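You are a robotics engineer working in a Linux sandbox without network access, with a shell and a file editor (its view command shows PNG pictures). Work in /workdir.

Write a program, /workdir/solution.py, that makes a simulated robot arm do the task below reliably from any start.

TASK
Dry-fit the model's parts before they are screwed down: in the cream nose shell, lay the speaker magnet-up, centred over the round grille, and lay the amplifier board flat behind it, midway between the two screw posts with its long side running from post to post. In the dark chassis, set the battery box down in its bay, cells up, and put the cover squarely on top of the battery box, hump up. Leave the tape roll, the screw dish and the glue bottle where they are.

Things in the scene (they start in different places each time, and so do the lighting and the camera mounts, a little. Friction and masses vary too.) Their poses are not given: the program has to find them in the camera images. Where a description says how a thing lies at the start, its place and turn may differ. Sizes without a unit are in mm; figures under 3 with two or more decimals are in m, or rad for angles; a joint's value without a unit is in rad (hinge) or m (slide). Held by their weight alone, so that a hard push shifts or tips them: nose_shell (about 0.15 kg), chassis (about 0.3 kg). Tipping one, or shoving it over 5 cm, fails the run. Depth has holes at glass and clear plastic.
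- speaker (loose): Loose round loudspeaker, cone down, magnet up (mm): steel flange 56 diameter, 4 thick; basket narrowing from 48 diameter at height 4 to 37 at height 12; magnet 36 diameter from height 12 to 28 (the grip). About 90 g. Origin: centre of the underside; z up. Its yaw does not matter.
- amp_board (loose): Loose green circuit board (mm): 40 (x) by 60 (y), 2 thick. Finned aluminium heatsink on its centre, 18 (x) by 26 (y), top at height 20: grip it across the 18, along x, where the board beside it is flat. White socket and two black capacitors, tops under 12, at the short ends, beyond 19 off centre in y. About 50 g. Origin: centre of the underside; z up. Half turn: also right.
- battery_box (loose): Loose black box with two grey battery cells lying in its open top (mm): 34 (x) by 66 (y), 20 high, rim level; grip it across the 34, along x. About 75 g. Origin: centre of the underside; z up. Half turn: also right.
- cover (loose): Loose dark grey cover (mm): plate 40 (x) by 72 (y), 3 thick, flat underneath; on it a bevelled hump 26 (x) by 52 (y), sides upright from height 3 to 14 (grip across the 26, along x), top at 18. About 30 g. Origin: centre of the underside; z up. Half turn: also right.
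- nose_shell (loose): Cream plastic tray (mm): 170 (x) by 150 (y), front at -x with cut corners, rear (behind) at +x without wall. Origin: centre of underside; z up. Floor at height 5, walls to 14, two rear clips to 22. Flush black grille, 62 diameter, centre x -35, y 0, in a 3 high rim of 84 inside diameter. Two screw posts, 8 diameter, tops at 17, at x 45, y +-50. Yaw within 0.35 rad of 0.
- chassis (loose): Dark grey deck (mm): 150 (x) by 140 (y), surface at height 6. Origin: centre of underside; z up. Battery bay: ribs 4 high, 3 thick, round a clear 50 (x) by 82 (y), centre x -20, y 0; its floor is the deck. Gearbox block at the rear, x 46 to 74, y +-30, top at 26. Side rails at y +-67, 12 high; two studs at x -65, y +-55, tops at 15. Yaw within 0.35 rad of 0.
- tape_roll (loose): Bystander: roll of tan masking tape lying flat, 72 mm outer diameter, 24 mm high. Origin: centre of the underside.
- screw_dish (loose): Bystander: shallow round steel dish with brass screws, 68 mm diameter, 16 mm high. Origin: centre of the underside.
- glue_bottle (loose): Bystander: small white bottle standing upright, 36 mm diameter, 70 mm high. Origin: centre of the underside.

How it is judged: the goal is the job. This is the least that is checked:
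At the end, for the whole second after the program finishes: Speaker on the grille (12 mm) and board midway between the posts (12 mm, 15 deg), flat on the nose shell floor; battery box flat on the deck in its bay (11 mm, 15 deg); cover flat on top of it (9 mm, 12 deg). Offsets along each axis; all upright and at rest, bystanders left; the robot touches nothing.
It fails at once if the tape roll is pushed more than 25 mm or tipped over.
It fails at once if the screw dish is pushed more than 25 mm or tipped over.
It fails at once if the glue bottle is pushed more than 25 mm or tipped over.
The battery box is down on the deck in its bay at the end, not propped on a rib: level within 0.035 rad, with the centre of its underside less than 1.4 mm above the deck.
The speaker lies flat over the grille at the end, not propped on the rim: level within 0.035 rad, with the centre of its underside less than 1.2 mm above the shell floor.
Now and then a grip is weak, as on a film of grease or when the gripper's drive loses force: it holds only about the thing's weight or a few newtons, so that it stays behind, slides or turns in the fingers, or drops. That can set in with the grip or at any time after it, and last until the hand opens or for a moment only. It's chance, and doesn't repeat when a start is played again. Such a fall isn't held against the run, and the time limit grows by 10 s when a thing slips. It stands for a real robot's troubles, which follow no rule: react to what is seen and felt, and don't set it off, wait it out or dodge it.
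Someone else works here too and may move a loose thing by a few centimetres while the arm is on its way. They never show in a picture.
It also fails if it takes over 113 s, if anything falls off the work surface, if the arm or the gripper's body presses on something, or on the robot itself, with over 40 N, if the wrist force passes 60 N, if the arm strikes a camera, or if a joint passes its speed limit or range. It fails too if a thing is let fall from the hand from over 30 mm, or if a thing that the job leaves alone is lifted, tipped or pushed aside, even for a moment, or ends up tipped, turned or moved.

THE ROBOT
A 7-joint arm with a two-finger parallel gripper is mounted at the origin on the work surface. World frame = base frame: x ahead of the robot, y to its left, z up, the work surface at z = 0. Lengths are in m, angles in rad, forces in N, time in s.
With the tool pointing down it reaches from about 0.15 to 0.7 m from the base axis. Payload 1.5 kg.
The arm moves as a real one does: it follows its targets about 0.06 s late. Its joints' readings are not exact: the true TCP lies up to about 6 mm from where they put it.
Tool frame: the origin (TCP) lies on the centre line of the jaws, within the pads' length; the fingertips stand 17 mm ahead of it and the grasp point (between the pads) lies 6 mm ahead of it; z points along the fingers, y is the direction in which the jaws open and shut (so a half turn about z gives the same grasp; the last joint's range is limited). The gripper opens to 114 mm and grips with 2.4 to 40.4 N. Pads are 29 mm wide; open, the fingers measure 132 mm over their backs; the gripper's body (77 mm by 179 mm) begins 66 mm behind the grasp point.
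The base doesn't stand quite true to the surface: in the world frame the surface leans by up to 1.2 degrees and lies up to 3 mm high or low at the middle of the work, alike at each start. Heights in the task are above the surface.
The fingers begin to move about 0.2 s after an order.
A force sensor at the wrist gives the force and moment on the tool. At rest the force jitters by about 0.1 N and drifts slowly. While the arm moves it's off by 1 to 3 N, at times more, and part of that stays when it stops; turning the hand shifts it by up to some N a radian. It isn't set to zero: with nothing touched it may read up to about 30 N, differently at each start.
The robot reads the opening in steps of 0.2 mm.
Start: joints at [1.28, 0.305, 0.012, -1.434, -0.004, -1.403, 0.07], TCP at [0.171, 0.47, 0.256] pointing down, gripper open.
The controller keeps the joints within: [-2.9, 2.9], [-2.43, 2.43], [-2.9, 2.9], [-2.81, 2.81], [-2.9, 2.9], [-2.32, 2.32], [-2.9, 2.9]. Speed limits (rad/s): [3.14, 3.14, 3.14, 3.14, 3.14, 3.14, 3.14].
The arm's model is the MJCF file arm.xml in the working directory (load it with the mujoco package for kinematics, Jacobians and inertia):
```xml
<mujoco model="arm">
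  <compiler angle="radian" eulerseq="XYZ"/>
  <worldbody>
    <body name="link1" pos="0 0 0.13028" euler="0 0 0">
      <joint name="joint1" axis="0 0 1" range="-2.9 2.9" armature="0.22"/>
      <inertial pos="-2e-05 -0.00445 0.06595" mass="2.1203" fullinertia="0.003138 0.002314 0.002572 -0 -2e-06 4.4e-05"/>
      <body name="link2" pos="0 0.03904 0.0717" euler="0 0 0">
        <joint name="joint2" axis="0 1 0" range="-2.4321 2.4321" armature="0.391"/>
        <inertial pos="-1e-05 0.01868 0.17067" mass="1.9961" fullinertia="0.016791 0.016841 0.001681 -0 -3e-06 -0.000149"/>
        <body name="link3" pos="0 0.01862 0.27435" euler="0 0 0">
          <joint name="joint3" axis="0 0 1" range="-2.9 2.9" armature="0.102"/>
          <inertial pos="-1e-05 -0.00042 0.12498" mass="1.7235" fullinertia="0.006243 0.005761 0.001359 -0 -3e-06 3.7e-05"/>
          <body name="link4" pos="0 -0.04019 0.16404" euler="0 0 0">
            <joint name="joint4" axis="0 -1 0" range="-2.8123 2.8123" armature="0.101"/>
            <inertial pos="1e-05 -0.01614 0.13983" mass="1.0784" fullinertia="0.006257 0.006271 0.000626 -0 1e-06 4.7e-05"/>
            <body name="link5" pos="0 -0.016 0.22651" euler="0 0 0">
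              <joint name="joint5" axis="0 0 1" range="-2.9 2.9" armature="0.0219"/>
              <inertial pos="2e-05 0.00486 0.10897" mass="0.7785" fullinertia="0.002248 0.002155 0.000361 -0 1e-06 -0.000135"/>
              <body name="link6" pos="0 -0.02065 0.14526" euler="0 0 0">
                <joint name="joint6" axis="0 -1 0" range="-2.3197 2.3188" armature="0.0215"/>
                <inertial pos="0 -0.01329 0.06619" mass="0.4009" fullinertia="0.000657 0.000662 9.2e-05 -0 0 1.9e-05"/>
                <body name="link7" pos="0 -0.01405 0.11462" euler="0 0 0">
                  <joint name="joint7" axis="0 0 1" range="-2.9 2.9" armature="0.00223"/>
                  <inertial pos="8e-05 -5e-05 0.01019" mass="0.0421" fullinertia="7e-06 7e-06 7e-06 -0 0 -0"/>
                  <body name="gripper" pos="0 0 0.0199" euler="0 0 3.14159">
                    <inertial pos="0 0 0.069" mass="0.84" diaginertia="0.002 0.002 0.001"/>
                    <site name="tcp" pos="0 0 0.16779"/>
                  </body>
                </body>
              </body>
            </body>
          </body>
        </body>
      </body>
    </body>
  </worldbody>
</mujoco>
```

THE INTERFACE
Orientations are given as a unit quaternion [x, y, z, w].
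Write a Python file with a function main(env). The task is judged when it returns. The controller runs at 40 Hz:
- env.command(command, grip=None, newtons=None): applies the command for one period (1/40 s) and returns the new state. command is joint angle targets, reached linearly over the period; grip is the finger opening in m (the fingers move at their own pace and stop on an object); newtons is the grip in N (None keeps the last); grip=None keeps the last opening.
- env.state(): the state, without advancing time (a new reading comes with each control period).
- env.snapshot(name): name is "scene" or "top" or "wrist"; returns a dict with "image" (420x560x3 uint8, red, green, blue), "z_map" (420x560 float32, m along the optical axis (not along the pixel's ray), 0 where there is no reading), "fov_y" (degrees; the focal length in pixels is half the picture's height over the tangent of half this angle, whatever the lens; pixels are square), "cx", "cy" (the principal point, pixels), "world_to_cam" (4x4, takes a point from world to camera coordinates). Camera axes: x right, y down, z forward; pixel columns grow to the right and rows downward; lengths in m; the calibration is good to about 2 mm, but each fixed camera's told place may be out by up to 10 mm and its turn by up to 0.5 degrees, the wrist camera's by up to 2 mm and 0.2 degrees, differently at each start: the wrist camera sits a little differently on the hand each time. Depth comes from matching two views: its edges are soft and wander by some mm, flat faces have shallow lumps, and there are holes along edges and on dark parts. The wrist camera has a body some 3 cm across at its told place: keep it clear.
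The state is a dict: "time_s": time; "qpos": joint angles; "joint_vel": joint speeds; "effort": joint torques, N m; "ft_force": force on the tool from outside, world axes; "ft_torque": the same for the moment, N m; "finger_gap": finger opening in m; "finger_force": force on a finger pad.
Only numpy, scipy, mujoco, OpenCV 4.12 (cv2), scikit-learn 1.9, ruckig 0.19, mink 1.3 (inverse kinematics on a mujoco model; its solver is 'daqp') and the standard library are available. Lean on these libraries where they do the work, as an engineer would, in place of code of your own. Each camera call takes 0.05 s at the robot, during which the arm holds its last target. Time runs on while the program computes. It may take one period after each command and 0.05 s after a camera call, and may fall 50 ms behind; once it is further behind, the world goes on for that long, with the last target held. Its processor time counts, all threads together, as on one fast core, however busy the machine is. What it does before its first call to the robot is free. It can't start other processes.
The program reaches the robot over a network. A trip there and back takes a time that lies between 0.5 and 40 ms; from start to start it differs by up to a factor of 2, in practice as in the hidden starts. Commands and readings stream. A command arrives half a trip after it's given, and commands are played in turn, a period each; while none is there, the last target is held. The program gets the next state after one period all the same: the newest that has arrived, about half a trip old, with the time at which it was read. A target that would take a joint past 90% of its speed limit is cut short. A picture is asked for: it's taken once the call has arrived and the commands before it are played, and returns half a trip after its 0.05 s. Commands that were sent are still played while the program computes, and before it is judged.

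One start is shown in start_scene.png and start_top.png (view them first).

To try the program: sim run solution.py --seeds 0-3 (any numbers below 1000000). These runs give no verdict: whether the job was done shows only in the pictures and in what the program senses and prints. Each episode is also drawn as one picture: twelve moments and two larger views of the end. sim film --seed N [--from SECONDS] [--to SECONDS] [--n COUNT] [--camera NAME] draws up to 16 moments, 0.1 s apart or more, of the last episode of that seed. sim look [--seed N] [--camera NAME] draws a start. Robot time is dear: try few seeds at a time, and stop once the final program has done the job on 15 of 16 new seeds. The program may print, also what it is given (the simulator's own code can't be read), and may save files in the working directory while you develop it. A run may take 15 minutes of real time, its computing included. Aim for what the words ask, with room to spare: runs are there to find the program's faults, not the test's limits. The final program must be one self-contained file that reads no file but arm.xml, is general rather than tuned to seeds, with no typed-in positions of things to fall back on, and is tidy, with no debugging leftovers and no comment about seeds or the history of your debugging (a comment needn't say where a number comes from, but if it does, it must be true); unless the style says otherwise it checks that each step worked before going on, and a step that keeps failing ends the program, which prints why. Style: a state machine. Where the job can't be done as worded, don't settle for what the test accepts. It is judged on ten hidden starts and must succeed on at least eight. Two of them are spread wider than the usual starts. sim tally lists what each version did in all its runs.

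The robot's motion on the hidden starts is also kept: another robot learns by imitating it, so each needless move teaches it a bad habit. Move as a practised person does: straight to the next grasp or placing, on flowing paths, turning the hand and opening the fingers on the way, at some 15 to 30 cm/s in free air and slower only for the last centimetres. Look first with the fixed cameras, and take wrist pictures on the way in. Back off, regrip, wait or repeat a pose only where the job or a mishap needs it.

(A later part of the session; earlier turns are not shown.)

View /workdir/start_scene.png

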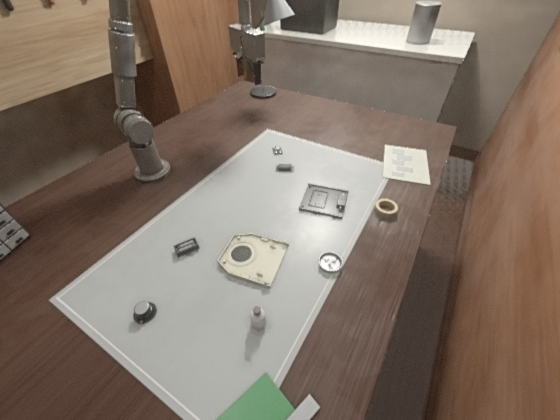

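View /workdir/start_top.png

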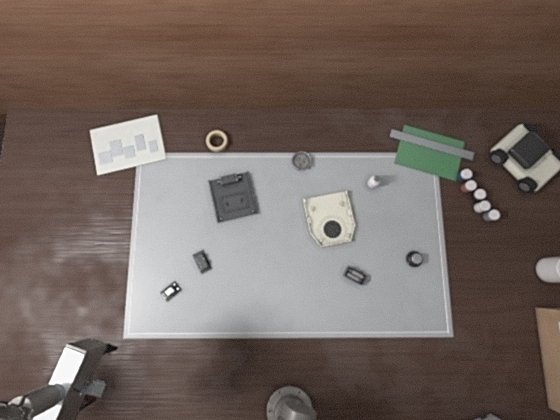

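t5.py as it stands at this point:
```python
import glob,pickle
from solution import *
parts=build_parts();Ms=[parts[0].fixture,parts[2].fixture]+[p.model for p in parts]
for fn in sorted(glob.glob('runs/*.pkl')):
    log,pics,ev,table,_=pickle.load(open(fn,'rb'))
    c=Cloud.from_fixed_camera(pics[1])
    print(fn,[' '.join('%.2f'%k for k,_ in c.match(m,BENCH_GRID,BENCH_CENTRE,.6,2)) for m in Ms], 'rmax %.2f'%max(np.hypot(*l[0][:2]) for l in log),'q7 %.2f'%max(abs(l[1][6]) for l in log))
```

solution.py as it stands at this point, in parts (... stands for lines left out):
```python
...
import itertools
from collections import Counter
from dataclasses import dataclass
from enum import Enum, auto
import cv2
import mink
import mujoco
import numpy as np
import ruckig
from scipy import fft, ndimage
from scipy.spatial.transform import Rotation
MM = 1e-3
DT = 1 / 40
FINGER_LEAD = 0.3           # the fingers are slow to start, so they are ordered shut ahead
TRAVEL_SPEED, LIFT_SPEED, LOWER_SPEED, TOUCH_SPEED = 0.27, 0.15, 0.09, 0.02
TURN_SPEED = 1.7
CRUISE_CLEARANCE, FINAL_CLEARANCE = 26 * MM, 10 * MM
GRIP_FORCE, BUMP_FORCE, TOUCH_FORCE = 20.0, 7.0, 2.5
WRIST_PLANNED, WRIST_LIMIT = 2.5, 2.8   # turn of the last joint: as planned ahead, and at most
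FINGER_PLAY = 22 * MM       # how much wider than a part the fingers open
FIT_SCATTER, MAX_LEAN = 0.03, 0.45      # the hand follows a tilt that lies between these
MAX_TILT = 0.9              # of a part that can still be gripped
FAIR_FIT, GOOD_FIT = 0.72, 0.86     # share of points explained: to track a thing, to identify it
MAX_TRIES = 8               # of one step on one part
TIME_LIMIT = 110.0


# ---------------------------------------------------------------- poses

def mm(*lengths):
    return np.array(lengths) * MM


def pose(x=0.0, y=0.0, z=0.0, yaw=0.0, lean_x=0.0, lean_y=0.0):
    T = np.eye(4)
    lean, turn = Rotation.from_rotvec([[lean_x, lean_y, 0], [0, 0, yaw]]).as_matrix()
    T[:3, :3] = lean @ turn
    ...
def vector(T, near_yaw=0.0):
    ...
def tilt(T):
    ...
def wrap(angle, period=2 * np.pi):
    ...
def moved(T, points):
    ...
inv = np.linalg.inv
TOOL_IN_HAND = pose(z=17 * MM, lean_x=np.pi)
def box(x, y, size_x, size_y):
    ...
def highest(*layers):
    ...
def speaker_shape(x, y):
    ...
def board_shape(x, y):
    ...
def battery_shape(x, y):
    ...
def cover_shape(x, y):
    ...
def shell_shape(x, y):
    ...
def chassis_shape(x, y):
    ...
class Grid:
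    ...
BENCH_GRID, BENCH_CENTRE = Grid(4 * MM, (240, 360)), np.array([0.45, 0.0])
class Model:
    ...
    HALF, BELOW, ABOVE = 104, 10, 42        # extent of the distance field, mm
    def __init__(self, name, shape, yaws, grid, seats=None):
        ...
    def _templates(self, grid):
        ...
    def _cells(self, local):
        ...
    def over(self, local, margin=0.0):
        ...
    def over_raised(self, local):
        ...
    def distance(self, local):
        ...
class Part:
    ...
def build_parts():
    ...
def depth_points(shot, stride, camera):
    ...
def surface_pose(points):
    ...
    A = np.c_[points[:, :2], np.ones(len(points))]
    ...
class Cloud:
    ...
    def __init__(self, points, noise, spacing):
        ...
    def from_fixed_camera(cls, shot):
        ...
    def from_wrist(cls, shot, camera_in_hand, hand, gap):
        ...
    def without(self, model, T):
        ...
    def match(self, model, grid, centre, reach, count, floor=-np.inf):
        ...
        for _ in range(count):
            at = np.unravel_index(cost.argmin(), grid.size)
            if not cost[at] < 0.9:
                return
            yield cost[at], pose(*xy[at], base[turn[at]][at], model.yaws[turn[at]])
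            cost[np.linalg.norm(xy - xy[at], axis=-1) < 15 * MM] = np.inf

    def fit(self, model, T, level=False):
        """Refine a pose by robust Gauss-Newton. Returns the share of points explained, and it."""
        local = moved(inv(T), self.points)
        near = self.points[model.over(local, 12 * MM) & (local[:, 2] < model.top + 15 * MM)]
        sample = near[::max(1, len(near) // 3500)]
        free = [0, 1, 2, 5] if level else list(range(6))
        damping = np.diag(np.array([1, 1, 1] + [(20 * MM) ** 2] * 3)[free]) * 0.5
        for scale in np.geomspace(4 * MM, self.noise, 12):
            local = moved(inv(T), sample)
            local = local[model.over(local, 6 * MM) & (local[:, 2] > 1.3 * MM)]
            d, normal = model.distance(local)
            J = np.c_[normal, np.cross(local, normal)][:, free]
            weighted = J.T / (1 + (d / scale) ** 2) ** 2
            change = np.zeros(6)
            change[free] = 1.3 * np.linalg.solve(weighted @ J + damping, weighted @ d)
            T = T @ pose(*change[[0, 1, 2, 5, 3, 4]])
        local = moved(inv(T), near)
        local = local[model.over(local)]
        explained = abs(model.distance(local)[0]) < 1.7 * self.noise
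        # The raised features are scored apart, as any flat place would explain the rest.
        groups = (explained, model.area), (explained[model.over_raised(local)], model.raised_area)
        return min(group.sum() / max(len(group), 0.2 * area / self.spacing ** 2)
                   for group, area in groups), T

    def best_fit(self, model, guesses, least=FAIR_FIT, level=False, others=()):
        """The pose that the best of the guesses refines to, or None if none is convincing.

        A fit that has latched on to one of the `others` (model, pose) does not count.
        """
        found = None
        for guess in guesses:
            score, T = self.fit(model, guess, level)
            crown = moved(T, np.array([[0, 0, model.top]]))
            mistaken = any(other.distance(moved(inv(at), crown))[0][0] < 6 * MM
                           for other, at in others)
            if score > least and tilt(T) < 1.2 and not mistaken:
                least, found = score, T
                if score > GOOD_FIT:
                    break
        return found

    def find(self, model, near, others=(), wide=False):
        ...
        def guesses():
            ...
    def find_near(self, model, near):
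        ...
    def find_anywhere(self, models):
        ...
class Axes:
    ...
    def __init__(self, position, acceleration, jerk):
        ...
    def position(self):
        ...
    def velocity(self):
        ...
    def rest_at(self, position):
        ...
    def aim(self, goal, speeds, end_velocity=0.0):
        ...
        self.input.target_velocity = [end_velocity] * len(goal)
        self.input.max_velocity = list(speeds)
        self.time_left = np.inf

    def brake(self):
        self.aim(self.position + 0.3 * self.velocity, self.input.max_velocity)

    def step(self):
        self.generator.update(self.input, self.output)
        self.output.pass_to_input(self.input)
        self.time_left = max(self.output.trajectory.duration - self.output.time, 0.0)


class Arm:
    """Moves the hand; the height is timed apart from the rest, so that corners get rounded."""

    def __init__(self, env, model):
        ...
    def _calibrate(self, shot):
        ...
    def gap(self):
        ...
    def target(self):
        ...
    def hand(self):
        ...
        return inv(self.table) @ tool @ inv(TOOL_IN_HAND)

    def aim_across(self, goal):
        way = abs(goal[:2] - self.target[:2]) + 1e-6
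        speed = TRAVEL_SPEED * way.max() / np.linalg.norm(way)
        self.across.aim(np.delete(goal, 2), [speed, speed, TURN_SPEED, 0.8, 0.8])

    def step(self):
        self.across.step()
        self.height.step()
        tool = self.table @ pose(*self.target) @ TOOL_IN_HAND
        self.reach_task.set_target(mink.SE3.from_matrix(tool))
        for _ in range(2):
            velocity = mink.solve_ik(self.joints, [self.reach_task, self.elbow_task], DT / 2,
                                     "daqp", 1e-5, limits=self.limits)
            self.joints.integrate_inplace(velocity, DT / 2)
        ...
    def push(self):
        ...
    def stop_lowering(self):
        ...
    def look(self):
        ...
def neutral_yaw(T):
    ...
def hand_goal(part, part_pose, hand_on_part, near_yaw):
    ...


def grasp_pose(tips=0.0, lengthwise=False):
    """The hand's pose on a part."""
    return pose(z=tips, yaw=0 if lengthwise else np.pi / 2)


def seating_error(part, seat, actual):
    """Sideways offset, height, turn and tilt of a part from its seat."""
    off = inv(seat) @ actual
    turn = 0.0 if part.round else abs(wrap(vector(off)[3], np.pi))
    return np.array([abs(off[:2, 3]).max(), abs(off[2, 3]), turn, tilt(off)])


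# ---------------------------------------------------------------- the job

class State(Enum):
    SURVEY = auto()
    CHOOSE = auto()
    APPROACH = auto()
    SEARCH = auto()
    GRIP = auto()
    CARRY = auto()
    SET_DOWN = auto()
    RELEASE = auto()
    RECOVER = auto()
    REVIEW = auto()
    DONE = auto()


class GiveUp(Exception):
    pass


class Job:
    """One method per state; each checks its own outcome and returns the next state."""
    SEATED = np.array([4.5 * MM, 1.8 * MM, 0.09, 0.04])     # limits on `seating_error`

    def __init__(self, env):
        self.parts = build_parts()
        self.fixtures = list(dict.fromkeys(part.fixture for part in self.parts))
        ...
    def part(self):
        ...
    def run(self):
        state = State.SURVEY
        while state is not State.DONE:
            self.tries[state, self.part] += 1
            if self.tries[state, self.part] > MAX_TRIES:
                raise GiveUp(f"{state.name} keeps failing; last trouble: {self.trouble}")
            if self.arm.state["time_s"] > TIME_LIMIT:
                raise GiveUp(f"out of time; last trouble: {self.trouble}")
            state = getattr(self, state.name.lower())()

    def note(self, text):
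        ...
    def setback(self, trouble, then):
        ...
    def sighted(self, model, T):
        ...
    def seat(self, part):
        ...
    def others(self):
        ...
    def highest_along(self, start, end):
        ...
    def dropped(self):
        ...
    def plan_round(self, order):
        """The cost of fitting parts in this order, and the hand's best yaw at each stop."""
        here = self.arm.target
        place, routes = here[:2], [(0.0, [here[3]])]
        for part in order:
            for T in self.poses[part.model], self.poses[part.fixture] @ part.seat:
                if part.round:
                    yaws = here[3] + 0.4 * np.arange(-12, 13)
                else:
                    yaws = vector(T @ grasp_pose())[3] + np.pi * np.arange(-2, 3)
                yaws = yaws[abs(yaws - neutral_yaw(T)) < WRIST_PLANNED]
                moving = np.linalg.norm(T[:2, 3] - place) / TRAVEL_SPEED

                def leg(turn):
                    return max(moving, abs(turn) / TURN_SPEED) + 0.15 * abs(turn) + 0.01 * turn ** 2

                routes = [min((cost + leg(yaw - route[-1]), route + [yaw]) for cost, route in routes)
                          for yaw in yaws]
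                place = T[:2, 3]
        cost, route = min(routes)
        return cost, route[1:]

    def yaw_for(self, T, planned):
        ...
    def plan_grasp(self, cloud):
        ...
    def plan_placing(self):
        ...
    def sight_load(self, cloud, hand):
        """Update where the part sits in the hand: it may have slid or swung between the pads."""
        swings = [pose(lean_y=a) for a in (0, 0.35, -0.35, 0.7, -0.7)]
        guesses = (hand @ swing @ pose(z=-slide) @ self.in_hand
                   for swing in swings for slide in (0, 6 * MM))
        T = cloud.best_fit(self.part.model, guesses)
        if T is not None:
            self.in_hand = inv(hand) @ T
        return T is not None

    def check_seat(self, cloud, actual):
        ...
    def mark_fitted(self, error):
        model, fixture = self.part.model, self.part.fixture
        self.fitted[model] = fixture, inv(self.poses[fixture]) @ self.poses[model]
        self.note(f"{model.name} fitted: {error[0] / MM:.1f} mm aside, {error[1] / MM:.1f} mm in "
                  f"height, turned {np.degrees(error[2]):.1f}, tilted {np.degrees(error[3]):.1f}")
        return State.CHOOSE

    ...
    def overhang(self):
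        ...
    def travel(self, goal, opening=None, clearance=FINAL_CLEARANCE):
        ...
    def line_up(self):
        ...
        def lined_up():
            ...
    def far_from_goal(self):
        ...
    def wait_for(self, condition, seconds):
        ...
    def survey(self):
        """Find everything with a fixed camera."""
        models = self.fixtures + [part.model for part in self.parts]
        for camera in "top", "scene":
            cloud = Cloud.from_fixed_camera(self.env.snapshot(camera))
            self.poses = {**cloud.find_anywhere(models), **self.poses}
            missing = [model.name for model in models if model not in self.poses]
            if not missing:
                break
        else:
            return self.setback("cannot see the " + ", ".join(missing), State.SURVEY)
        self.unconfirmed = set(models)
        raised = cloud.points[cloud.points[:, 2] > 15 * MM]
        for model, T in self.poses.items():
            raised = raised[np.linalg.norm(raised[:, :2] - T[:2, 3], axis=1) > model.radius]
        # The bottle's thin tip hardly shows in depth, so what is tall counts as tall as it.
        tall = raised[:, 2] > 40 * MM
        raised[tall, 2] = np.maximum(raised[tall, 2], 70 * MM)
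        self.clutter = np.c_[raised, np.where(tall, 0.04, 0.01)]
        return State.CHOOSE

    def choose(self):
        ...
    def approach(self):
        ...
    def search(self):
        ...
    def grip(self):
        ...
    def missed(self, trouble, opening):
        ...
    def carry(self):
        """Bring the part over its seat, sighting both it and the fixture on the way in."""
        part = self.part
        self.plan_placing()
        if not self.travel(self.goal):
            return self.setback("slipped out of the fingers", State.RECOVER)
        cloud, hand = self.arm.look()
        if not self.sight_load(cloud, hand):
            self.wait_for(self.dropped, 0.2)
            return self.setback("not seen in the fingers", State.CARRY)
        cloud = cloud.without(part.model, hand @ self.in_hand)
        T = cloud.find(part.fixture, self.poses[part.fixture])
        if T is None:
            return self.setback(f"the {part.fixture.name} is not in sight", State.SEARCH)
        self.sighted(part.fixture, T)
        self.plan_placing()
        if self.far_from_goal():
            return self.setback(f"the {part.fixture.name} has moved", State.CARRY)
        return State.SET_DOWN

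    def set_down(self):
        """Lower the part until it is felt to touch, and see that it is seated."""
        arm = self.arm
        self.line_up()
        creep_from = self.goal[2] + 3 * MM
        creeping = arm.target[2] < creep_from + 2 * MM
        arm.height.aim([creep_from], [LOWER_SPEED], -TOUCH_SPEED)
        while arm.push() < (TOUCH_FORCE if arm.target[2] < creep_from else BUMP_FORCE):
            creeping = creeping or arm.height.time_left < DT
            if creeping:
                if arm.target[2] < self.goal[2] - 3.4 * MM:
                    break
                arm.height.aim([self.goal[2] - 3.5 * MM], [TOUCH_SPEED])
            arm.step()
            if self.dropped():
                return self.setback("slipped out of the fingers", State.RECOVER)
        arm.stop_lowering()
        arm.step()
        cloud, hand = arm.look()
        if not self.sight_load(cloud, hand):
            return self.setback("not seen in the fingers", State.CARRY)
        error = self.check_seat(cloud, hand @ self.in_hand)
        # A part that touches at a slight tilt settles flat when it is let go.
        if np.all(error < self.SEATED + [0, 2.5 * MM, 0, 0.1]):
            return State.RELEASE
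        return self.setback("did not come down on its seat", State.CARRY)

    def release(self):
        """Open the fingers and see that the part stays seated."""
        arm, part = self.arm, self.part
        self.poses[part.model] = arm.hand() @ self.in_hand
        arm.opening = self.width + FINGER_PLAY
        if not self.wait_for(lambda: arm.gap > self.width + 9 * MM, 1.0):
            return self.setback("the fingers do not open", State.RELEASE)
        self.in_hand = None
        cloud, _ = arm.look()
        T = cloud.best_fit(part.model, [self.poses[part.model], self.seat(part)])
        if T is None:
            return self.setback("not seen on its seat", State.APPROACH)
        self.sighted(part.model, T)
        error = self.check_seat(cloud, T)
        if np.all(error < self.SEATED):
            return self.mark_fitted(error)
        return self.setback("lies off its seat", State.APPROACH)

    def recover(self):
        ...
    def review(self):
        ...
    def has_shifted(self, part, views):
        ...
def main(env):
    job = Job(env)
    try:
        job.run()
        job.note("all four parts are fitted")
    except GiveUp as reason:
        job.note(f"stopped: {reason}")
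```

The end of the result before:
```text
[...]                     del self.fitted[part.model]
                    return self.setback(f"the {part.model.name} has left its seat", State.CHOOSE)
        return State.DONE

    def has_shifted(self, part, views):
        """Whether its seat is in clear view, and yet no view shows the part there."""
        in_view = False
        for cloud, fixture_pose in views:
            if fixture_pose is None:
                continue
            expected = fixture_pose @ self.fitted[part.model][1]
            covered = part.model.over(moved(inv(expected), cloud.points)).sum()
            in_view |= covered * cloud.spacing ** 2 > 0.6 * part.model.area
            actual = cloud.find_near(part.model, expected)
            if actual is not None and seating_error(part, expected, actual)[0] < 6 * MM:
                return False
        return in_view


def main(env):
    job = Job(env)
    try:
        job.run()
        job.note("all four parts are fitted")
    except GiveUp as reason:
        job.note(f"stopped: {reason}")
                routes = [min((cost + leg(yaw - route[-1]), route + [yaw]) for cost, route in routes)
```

```bash
cd /workdir; python - <<'E'
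exec(open('ed.py').read())
rep('''            if self.arm.state["time_s"] > TIME_LIMIT:
                raise GiveUp(f"out of time; last trouble: {self.trouble}")
''','')
rep('''raise GiveUp(f"{state.name} keeps failing; last trouble: {self.trouble}")''','''raise GiveUp(f"{state.name} keeps failing")''')
rep('''job.note(f"stopped: {reason}")''','''job.note(f"stopped: {reason} (last trouble: {job.trouble})")''')
rep('''class GiveUp(Exception):
    pass


''','')
rep('''TIME_LIMIT = 110.0

''','''TIME_LIMIT = 110.0


class GiveUp(Exception):
    """The job cannot be finished; the message says why."""

''')
rep('''    def step(self):
        self.across.step()''','''    def step(self):
        if self.state["time_s"] > TIME_LIMIT:
            raise GiveUp("out of time")
        self.across.step()''')
rep("[4.5 * MM, 1.8 * MM, 0.09, 0.04]","[4.5 * MM, 1.2 * MM, 0.09, 0.03]")
rep('''            raised = raised[np.linalg.norm(raised[:, :2] - T[:2, 3], axis=1) > model.radius]
''','''            beside = np.linalg.norm(raised[:, :2] - T[:2, 3], axis=1) > model.radius
            raised = raised[beside | (raised[:, 2] > model.top + 14 * MM)]
''')
between("                moving = np.linalg.norm(T[:2, 3] - place)","                place = T[:2, 3]",'''                distance = np.linalg.norm(T[:2, 3] - place)
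                routes = [min((cost + move_cost(distance, abs(yaw - route[-1])), route + [yaw])
                              for cost, route in routes) for yaw in yaws]
''')
rep('''def seating_error(''','''def move_cost(distance, turn):
    """Roughly the seconds that a move takes, plus a little for any turning of the hand."""
    return max(distance / TRAVEL_SPEED, turn / TURN_SPEED) + 0.15 * turn + 0.01 * turn ** 2


def seating_error(''')
rep("(0, 0.35, -0.35, 0.7, -0.7)","(0, 0.35, -0.35, 0.7, -0.7, 1.05, -1.05)")
rep('''        if not self.sight_load(cloud, hand):
            self.wait_for(self.dropped, 0.2)
            return self.setback("not seen in the fingers", State.CARRY)
''','''        if not self.sight_load(cloud, hand) and self.wait_for(self.dropped, 0.2):
            return self.setback("slipped out of the fingers", State.RECOVER)
''')
between("        while arm.push() < (TOUCH_FORCE if","    def release(",'''        touched = False
        while not touched and arm.target[2] > self.goal[2] - 3.5 * MM:
            creeping = creeping or arm.height.time_left < DT
            if creeping:
                arm.height.aim([self.goal[2] - 4 * MM], [TOUCH_SPEED])
            arm.step()
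            if self.dropped():
                return self.setback("slipped out of the fingers", State.RECOVER)
            touched = arm.push() > (TOUCH_FORCE if arm.target[2] < creep_from else BUMP_FORCE)
        arm.stop_lowering()
        arm.step()
        cloud, hand = arm.look()
        # A part that touches at a slight tilt settles flat when it is let go.
        if self.sight_load(cloud, hand) and np.all(
                self.check_seat(cloud, hand @ self.in_hand) < self.SEATED + [0, 3 * MM, 0, 0.1]):
            return State.RELEASE
        if touched and self.tries[State.SET_DOWN, self.part] > 1:
            return self.setback("hangs badly, so it is put down for a new grip", State.RELEASE)
        return self.setback("did not come down on its seat", State.CARRY)

''')
rep('''        self.note(f"{model.name} fitted: {error[0] / MM:.1f} mm aside, {error[1] / MM:.1f} mm in "
                  f"height, turned {np.degrees(error[2]):.1f}, tilted {np.degrees(error[3]):.1f}")''','''        self.note("{} fitted: {:.1f} mm aside, {:.1f} mm in height, turned {:.1f} deg, tilted "
                  "{:.1f} deg".format(model.name, *error[:2] / MM, *np.degrees(error[2:])))''')
save()
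E
cat > t6.py <<'E'
import glob,pickle,collections
from solution import *
parts=build_parts();PD={p.model.name:p for p in parts};R=collections.defaultdict(list)
for fn in sorted(glob.glob('runs/*.pkl')):
    log,pics,ev,table,(told,mount)=pickle.load(open(fn,'rb'))
    for i,t,s,p,n,g,ih,P in ev:
        if s not in('GRIP','SET_DOWN','RELEASE') or n>len(pics):continue
        sh=pics[n-1];hand=inv(sh['world_to_cam']@table)@inv(told);c=Cloud.from_wrist(sh,mount,hand,sh['st']['finger_gap']);q=PD[p]
        if s=='GRIP':R[s,p].append(c.fit(q.model,P[p])[0])
        else:
            R[s,p].append(c.fit(q.model,hand@ih)[0]);R[s,p,'fix'].append(c.without(q.model,hand@ih).fit(q.fixture,P[q.fixture.name])[0])
for k in sorted(R):print(k,len(R[k]),np.round(np.sort(R[k])[[0,1,len(R[k])//2]],2))
E
python t6.py; python -m pyflakes solution.py 2>&1 | head; awk 'length>100' solution.py
```

```text
('GRIP', 'amplifier board') 18 [0.95 0.95 1.  ]
('GRIP', 'battery box') 16 [0.96 0.97 0.97]
('GRIP', 'cover') 16 [0.91 0.97 0.99]
('GRIP', 'speaker') 18 [1. 1. 1.]
('RELEASE', 'amplifier board') 12 [1. 1. 1.]
('RELEASE', 'amplifier board', 'fix') 12 [0.97 0.98 0.99]
('RELEASE', 'battery box') 12 [0.97 0.97 0.97]
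('RELEASE', 'battery box', 'fix') 12 [0.97 0.97 0.97]
('RELEASE', 'cover') 12 [0.77 0.9  0.96]
('RELEASE', 'cover', 'fix') 12 [0.95 0.96 0.98]
('RELEASE', 'speaker') 12 [1. 1. 1.]
('RELEASE', 'speaker', 'fix') 12 [0.95 0.96 0.99]
('SET_DOWN', 'amplifier board') 16 [0.83 0.84 0.86]
('SET_DOWN', 'amplifier board', 'fix') 16 [0.95 0.95 0.96]
('SET_DOWN', 'battery box') 16 [0.89 0.91 0.92]
('SET_DOWN', 'battery box', 'fix') 16 [0.97 0.98 0.98]
('SET_DOWN', 'cover') 16 [0.64 0.84 0.92]
('SET_DOWN', 'cover', 'fix') 16 [0.95 0.96 0.98]
('SET_DOWN', 'speaker') 16 [0.92 0.92 0.93]
('SET_DOWN', 'speaker', 'fix') 16 [0.94 0.95 0.97]
```

```bash
cd /workdir; python - <<'E'
exec(open('ed.py').read())
rep('''    def fit(self, model, T, level=False):
        """Refine a pose by robust Gauss-Newton. Returns the share of points explained, and it."""''','''    def fit(self, model, T, level=False, held=False):
        """Refine a pose by robust Gauss-Newton. Returns the share of points explained, and it.

        A `level` thing keeps its tilt; for a `held` one, what shows beneath it does not count.
        """''')
rep('''        local = local[model.over(local)]
        explained''','''        local = local[model.over(local) & (local[:, 2] > (-1 * MM if held else -np.inf))]
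        explained''')
rep("least=FAIR_FIT, level=False, others=()):","least=FAIR_FIT, others=(), **options):")
rep("self.fit(model, guess, level)","self.fit(model, guess, **options)")
rep("T = cloud.best_fit(self.part.model, guesses)","T = cloud.best_fit(self.part.model, guesses, held=True)")
save()
E
sed -i 's/c.fit(q.model,hand@ih)/c.fit(q.model,hand@ih,held=True)/' t6.py; python t6.py | grep -v fix; sim run solution.py --seeds 100-107 | sed 's/(forces smoothed.*limit)//'
```

```text
('GRIP', 'amplifier board') 18 [0.95 0.95 1.  ]
('GRIP', 'battery box') 16 [0.96 0.97 0.97]
('GRIP', 'cover') 16 [0.91 0.97 0.99]
('GRIP', 'speaker') 18 [1. 1. 1.]
('RELEASE', 'amplifier board') 12 [1. 1. 1.]
('RELEASE', 'battery box') 12 [0.97 0.97 0.97]
('RELEASE', 'cover') 12 [0.98 0.98 0.99]
('RELEASE', 'speaker') 12 [1. 1. 1.]
('SET_DOWN', 'amplifier board') 16 [1. 1. 1.]
('SET_DOWN', 'battery box') 16 [0.97 0.97 0.97]
('SET_DOWN', 'cover') 16 [0.98 0.98 0.98]
('SET_DOWN', 'speaker') 16 [1. 1. 1.]
seed 100: ran (25.28 s, 0.53 s of it while the program computed)
  peaks : {'wrist_N': 8.48, 'joint_speed': 0.64}
  printed:
      6.6 s  battery box fitted: 0.2 mm aside, 0.1 mm in height, turned 0.1 deg, tilted 0.1 deg
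     11.8 s  cover fitted: 0.4 mm aside, 0.2 mm in height, turned 0.4 deg, tilted 0.3 deg
     18.2 s  amplifier board fitted: 0.5 mm aside, 0.1 mm in height, turned 0.4 deg, tilted 0.1 deg
     22.8 s  speaker fitted: 1.4 mm aside, 0.5 mm in height, turned 0.0 deg, tilted 0.4 deg
     23.6 s  all four parts are fitted
seed 101: ran (26.38 s, 0.54 s of it while the program computed)
  peaks : {'wrist_N': 7.29, 'joint_speed': 0.26}
  printed:
      6.9 s  amplifier board fitted: 0.1 mm aside, 0.2 mm in height, turned 1.1 deg, tilted 0.1 deg
     13.0 s  speaker fitted: 0.3 mm aside, 0.5 mm in height, turned 0.0 deg, tilted 0.6 deg
     19.1 s  battery box fitted: 0.5 mm aside, 0.2 mm in height, turned 0.0 deg, tilted 0.1 deg
     23.8 s  cover fitted: 2.2 mm aside, 0.3 mm in height, turned 0.4 deg, tilted 0.2 deg
     24.7 s  all four parts are fitted
seed 102: ran (26.27 s, 0.53 s of it while the program computed)
  peaks : {'wrist_N': 7.11, 'joint_speed': 0.52}; upsets: ['speaker was moved 26 mm at 1.5 s']
  printed:
      6.8 s  amplifier board fitted: 1.3 mm aside, 0.1 mm in height, turned 1.5 deg, tilted 0.1 deg
     12.6 s  speaker fitted: 1.4 mm aside, 0.5 mm in height, turned 0.0 deg, tilted 0.3 deg
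     18.7 s  battery box fitted: 1.0 mm aside, 0.1 mm in height, turned 0.2 deg, tilted 0.1 deg
     23.8 s  cover fitted: 1.4 mm aside, 0.2 mm in height, turned 0.7 deg, tilted 0.2 deg
     24.6 s  all four parts are fitted
seed 103: ran (28.07 s, 0.5 s of it while the program computed)
  peaks : {'wrist_N': 6.55, 'joint_speed': 0.32}; upsets: ['speaker was moved 18 mm at 1.5 s']
  printed:
      2.3 s  speaker: has moved
      8.0 s  speaker fitted: 0.9 mm aside, 0.5 mm in height, turned 0.0 deg, tilted 0.5 deg
     13.6 s  amplifier board fitted: 0.8 mm aside, 0.1 mm in height, turned 1.1 deg, tilted 0.1 deg
     20.0 s  battery box fitted: 0.2 mm aside, 0.1 mm in height, turned 0.3 deg, tilted 0.1 deg
     25.5 s  cover fitted: 0.3 mm aside, 0.3 mm in height, turned 0.5 deg, tilted 0.2 deg
     26.4 s  all four parts are fitted
seed 104: ran (25.4 s, 0.42 s of it while the program computed)
  peaks : {'wrist_N': 6.98, 'joint_speed': 0.51}
  printed:
      6.4 s  amplifier board fitted: 1.2 mm aside, 0.1 mm in height, turned 1.1 deg, tilted 0.1 deg
     11.4 s  speaker fitted: 0.4 mm aside, 0.5 mm in height, turned 0.0 deg, tilted 0.3 deg
     17.5 s  battery box fitted: 0.5 mm aside, 0.1 mm in height, turned 0.2 deg, tilted 0.2 deg
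     22.8 s  cover fitted: 0.5 mm aside, 0.3 mm in height, turned 0.3 deg, tilted 0.2 deg
     23.7 s  all four parts are fitted
seed 105: ran (29.66 s, 0.61 s of it while the program computed)
  peaks : {'wrist_N': 7.3, 'joint_speed': 0.61}; upsets: ['speaker was moved 29 mm at 1.8 s']
  printed:
      7.5 s  speaker fitted: 1.5 mm aside, 0.5 mm in height, turned 0.0 deg, tilted 0.6 deg
     14.1 s  battery box fitted: 0.7 mm aside, 0.2 mm in height, turned 0.0 deg, tilted 0.2 deg
     20.4 s  amplifier board fitted: 0.5 mm aside, 0.2 mm in height, turned 0.6 deg, tilted 0.2 deg
     27.0 s  cover fitted: 0.4 mm aside, 0.3 mm in height, turned 0.0 deg, tilted 0.1 deg
     27.9 s  all four parts are fitted
seed 106: ran (27.07 s, 0.52 s of it while the program computed)
  peaks : {'wrist_N': 6.11, 'joint_speed': 0.46}
  printed:
      7.2 s  amplifier board fitted: 0.9 mm aside, 0.2 mm in height, turned 1.3 deg, tilted 0.2 deg
     12.9 s  battery box fitted: 0.8 mm aside, 0.1 mm in height, turned 0.4 deg, tilted 0.0 deg
     18.8 s  speaker fitted: 0.8 mm aside, 0.5 mm in height, turned 0.0 deg, tilted 0.6 deg
     24.5 s  cover fitted: 0.6 mm aside, 0.2 mm in height, turned 0.5 deg, tilted 0.1 deg
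     25.4 s  all four parts are fitted
seed 107: ran (30.85 s, 0.44 s of it while the program computed)
  peaks : {'wrist_N': 7.77, 'joint_speed': 0.36}
  printed:
      6.3 s  battery box fitted: 0.7 mm aside, 0.2 mm in height, turned 0.1 deg, tilted 0.0 deg
      9.2 s  speaker: slipped out of the fingers
     15.2 s  speaker fitted: 0.5 mm aside, 0.5 mm in height, turned 0.0 deg, tilted 0.4 deg
     20.8 s  cover fitted: 0.9 mm aside, 0.2 mm in height, turned 0.3 deg, tilted 0.1 deg
     28.3 s  amplifier board fitted: 0.2 mm aside, 0.1 mm in height, turned 0.8 deg, tilted 0.1 deg
     29.2 s  all four parts are fitted
seed 100 drawn, picture: /workdir/pics/film_37_100.png
seed 101 drawn, picture: /workdir/pics/film_37_101.png
seed 102 drawn, picture: /workdir/pics/film_37_102.png
seed 103 drawn, picture: /workdir/pics/film_37_103.png
seed 104 drawn, picture: /workdir/pics/film_37_104.png
seed 105 drawn, picture: /workdir/pics/film_37_105.png
seed 106 drawn, picture: /workdir/pics/film_37_106.png
seed 107 drawn, picture: /workdir/pics/film_37_107.png
8 run
```

```bash
cd /workdir; sim run solution.py --seeds 108-115 | sed 's/(forces smoothed.*limit)//' | grep -v drawn; sim tally | tail -4; python - <<'E'
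import cv2,glob,numpy as np
ims=[]
for s in range(100,116):
    f=sorted(glob.glob(f'pics/film_*_{s}.png'))[-1];im=cv2.imread(f)[675:]
    a=cv2.resize(im[:,:600],(400,300));b=cv2.resize(im[120:320,750:1050],(450,300),interpolation=cv2.INTER_CUBIC)
    t=np.hstack([a,b]);cv2.putText(t,str(s),(410,25),0,.8,(0,0,255),2);ims.append(t)
for k in(0,1):cv2.imwrite(f'pics/end{k}.png',np.vstack([np.hstack(ims[8*k+i:8*k+i+2]) for i in range(0,8,2)]))
E
```

View /workdir/pics/end0.png

View /workdir/pics/end1.png

```text
seed 108: ran (29.65 s, 0.58 s of it while the program computed)
  peaks : {'wrist_N': 10.41, 'joint_speed': 0.37}; upsets: ['speaker was moved 27 mm at 1.3 s']
  printed:
      6.2 s  speaker fitted: 0.5 mm aside, 0.5 mm in height, turned 0.0 deg, tilted 0.4 deg
     13.7 s  battery box fitted: 0.5 mm aside, 0.1 mm in height, turned 0.3 deg, tilted 0.1 deg
     21.2 s  amplifier board fitted: 0.4 mm aside, 0.1 mm in height, turned 0.8 deg, tilted 0.1 deg
     27.1 s  cover fitted: 0.8 mm aside, 0.2 mm in height, turned 0.1 deg, tilted 0.1 deg
     28.0 s  all four parts are fitted
seed 109: ran (26.47 s, 0.63 s of it while the program computed)
  peaks : {'wrist_N': 6.99, 'joint_speed': 0.34}
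  printed:
      6.6 s  battery box fitted: 0.7 mm aside, 0.2 mm in height, turned 0.3 deg, tilted 0.1 deg
     13.7 s  amplifier board fitted: 1.1 mm aside, 0.2 mm in height, turned 0.3 deg, tilted 0.1 deg
     18.7 s  speaker fitted: 0.6 mm aside, 0.6 mm in height, turned 0.0 deg, tilted 0.7 deg
     24.0 s  cover fitted: 0.9 mm aside, 0.2 mm in height, turned 0.2 deg, tilted 0.1 deg
     24.8 s  all four parts are fitted
seed 110: ran (29.36 s, 0.42 s of it while the program computed)
  peaks : {'wrist_N': 7.67, 'joint_speed': 0.26}
  printed:
      7.2 s  amplifier board fitted: 0.6 mm aside, 0.1 mm in height, turned 0.7 deg, tilted 0.0 deg
     15.0 s  battery box fitted: 0.7 mm aside, 0.2 mm in height, turned 0.0 deg, tilted 0.1 deg
     20.8 s  speaker fitted: 1.0 mm aside, 0.5 mm in height, turned 0.0 deg, tilted 0.5 deg
     26.8 s  cover fitted: 0.6 mm aside, 0.3 mm in height, turned 0.6 deg, tilted 0.0 deg
     27.6 s  all four parts are fitted
seed 111: ran (26.86 s, 0.72 s of it while the program computed)
  peaks : {'wrist_N': 9.0, 'joint_speed': 0.61}
  printed:
      7.3 s  battery box fitted: 0.9 mm aside, 0.2 mm in height, turned 0.4 deg, tilted 0.3 deg
     12.5 s  cover fitted: 0.7 mm aside, 0.2 mm in height, turned 0.1 deg, tilted 0.4 deg
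     18.2 s  speaker fitted: 1.0 mm aside, 0.6 mm in height, turned 0.0 deg, tilted 0.6 deg
     24.4 s  amplifier board fitted: 0.8 mm aside, 0.2 mm in height, turned 0.7 deg, tilted 0.1 deg
     25.2 s  all four parts are fitted
seed 112: ran (30.29 s, 0.48 s of it while the program computed)
  peaks : {'wrist_N': 7.94, 'joint_speed': 0.27}
  printed:
      3.6 s  battery box: slipped out of the fingers
      9.7 s  battery box fitted: 0.5 mm aside, 0.2 mm in height, turned 0.0 deg, tilted 0.1 deg
     15.6 s  speaker fitted: 0.4 mm aside, 0.6 mm in height, turned 0.0 deg, tilted 0.6 deg
     21.6 s  cover fitted: 0.9 mm aside, 0.2 mm in height, turned 0.3 deg, tilted 0.1 deg
     27.8 s  amplifier board fitted: 0.5 mm aside, 0.1 mm in height, turned 0.3 deg, tilted 0.2 deg
     28.6 s  all four parts are fitted
seed 113: ran (25.05 s, 0.63 s of it while the program computed)
  peaks : {'wrist_N': 7.42, 'joint_speed': 0.71}
  printed:
      6.5 s  amplifier board fitted: 1.0 mm aside, 0.1 mm in height, turned 0.4 deg, tilted 0.1 deg
     11.8 s  battery box fitted: 0.3 mm aside, 0.2 mm in height, turned 0.2 deg, tilted 0.2 deg
     16.9 s  cover fitted: 0.1 mm aside, 0.2 mm in height, turned 0.1 deg, tilted 0.1 deg
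     22.5 s  speaker fitted: 0.1 mm aside, 0.5 mm in height, turned 0.0 deg, tilted 0.4 deg
     23.3 s  all four parts are fitted
seed 114: ran (27.67 s, 0.44 s of it while the program computed)
  peaks : {'wrist_N': 7.82, 'joint_speed': 0.44}
  printed:
      6.3 s  battery box fitted: 1.2 mm aside, 0.2 mm in height, turned 0.7 deg, tilted 0.0 deg
      9.1 s  amplifier board: slipped out of the fingers
     14.8 s  amplifier board fitted: 0.6 mm aside, 0.2 mm in height, turned 0.1 deg, tilted 0.1 deg
     19.6 s  speaker fitted: 0.3 mm aside, 0.5 mm in height, turned 0.0 deg, tilted 0.4 deg
     25.2 s  cover fitted: 0.3 mm aside, 0.2 mm in height, turned 0.0 deg, tilted 0.1 deg
     26.0 s  all four parts are fitted
seed 115: ran (28.93 s, 0.8 s of it while the program computed)
  peaks : {'wrist_N': 6.22, 'joint_speed': 0.42}
  printed:
      7.1 s  amplifier board fitted: 0.9 mm aside, 0.2 mm in height, turned 1.6 deg, tilted 0.2 deg
     11.6 s  speaker fitted: 0.5 mm aside, 0.6 mm in height, turned 0.0 deg, tilted 0.5 deg
     14.5 s  battery box: slipped out of the fingers
     20.4 s  battery box fitted: 0.8 mm aside, 0.1 mm in height, turned 0.5 deg, tilted 0.1 deg
     25.8 s  cover: lies off its seat
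     26.4 s  cover fitted: 4.4 mm aside, 0.2 mm in height, turned 0.2 deg, tilted 0.2 deg
     27.2 s  all four parts are fitted
8 run
version 6, dev.py: 8 runs, on seeds 5-12; peak wrist force 10 N, highest fall 0 mm, largest shift of a thing to be left alone 0 mm
version 7, dev2.py: 3 runs, on seeds 13-15; peak wrist force 19 N, highest fall 6 mm, largest shift of a thing to be left alone 0 mm
version 8, dev2.py: 4 runs, on seeds 13-16; peak wrist force 8 N, highest fall 8 mm, largest shift of a thing to be left alone 0 mm
version 9, solution.py as it stands: 16 runs, on seeds 100-115; peak wrist force 10 N, highest fall 18 mm, largest shift of a thing to be left alone 0 mm
```

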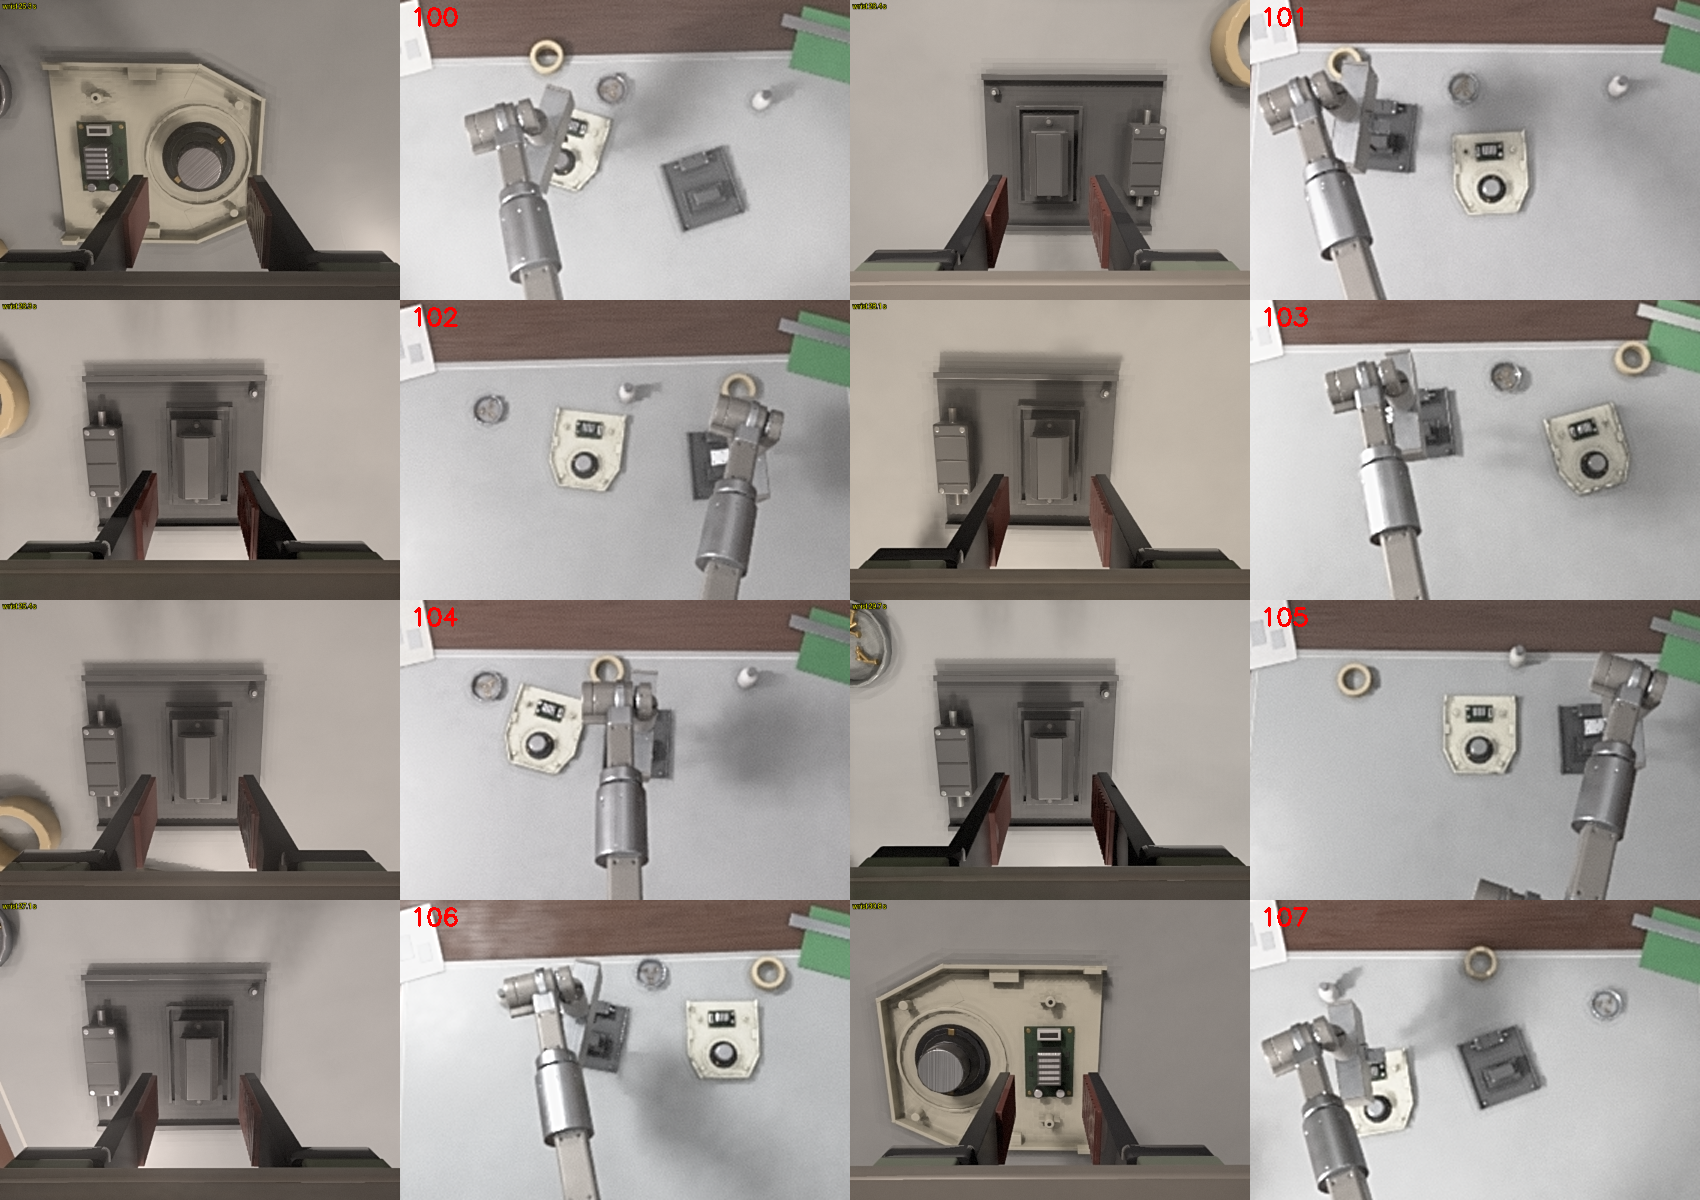

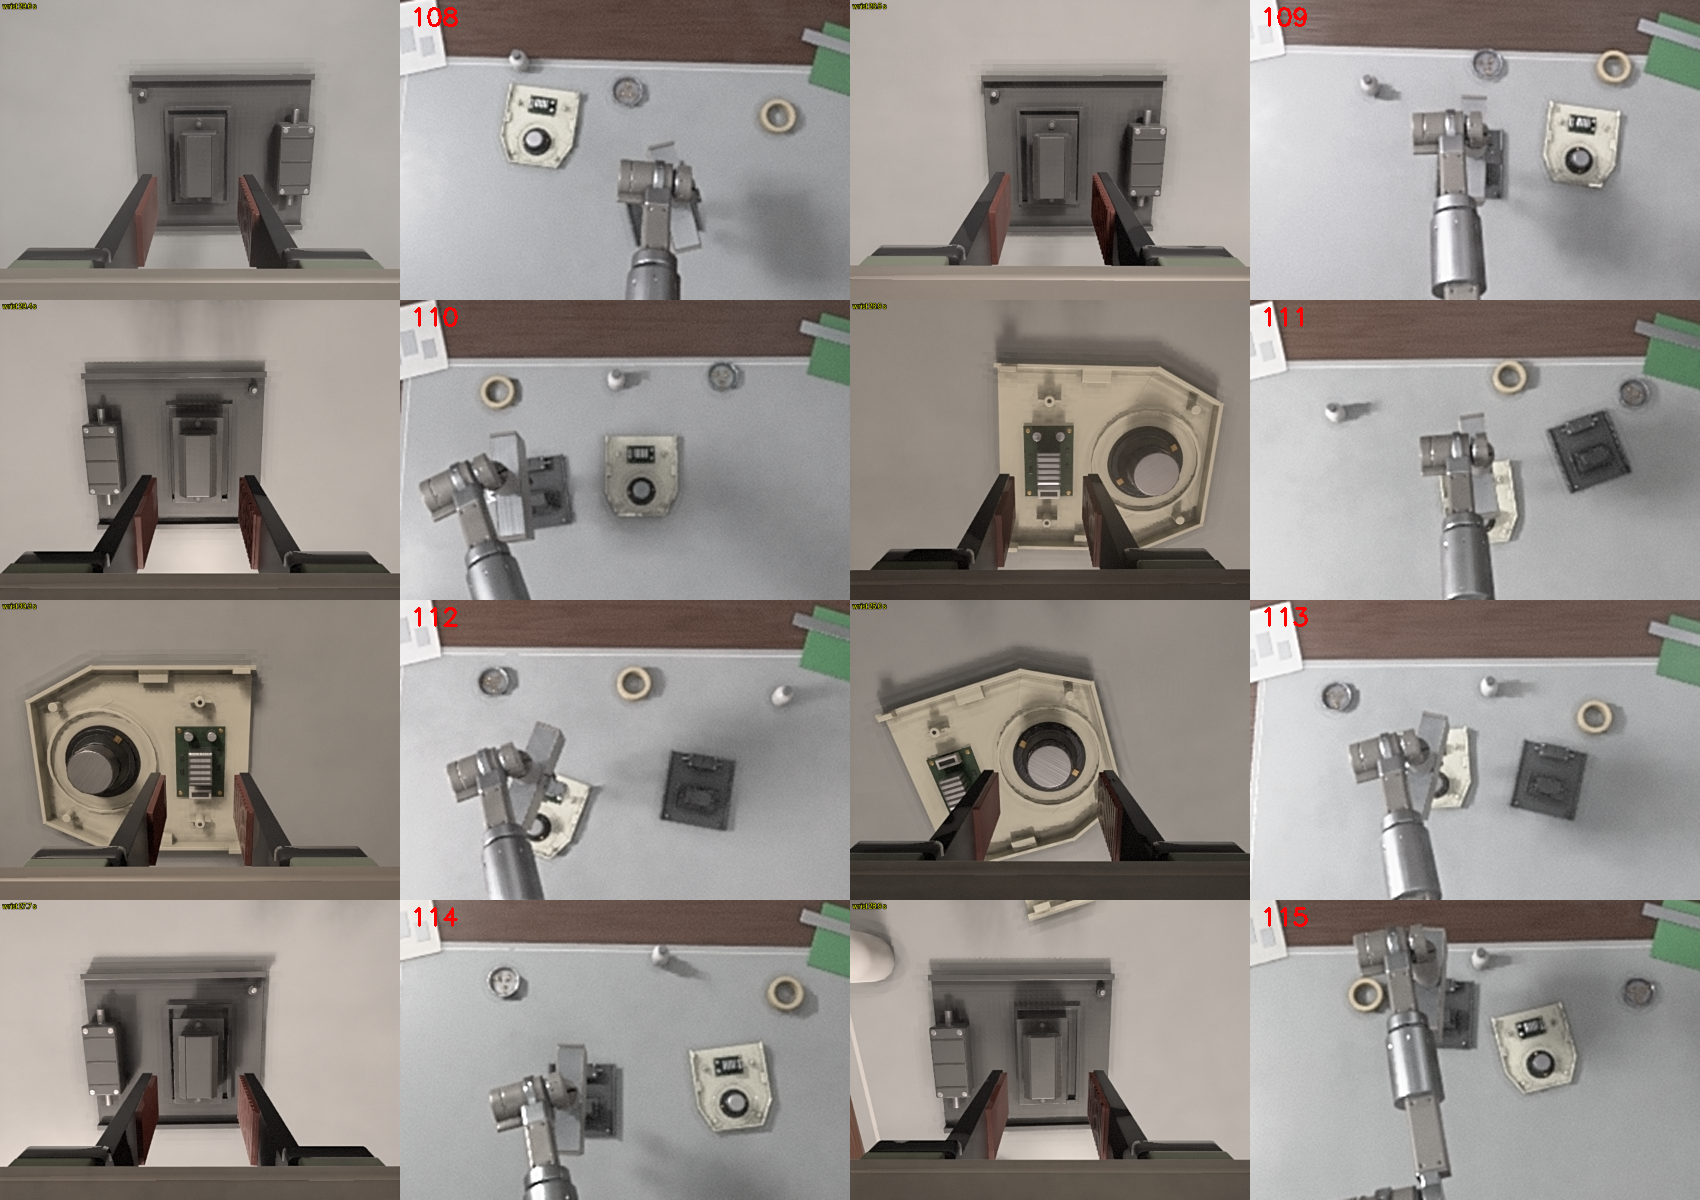

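```bash
cd /workdir; rm -rf runs data __pycache__ an*.py t[1-6].py probe*.py dev*.py inj.py tail.py ed.py plot.py; ls; sim tally | tail -1; grep -n -i -E "seed|debug|pickle|open\(" solution.py
```

```text
arm.xml
pics
solution.py
start_scene.png
start_top.png
version 9, solution.py as it stands: 16 runs, on seeds 100-115; peak wrist force 10 N, highest fall 18 mm, largest shift of a thing to be left alone 0 mm
```

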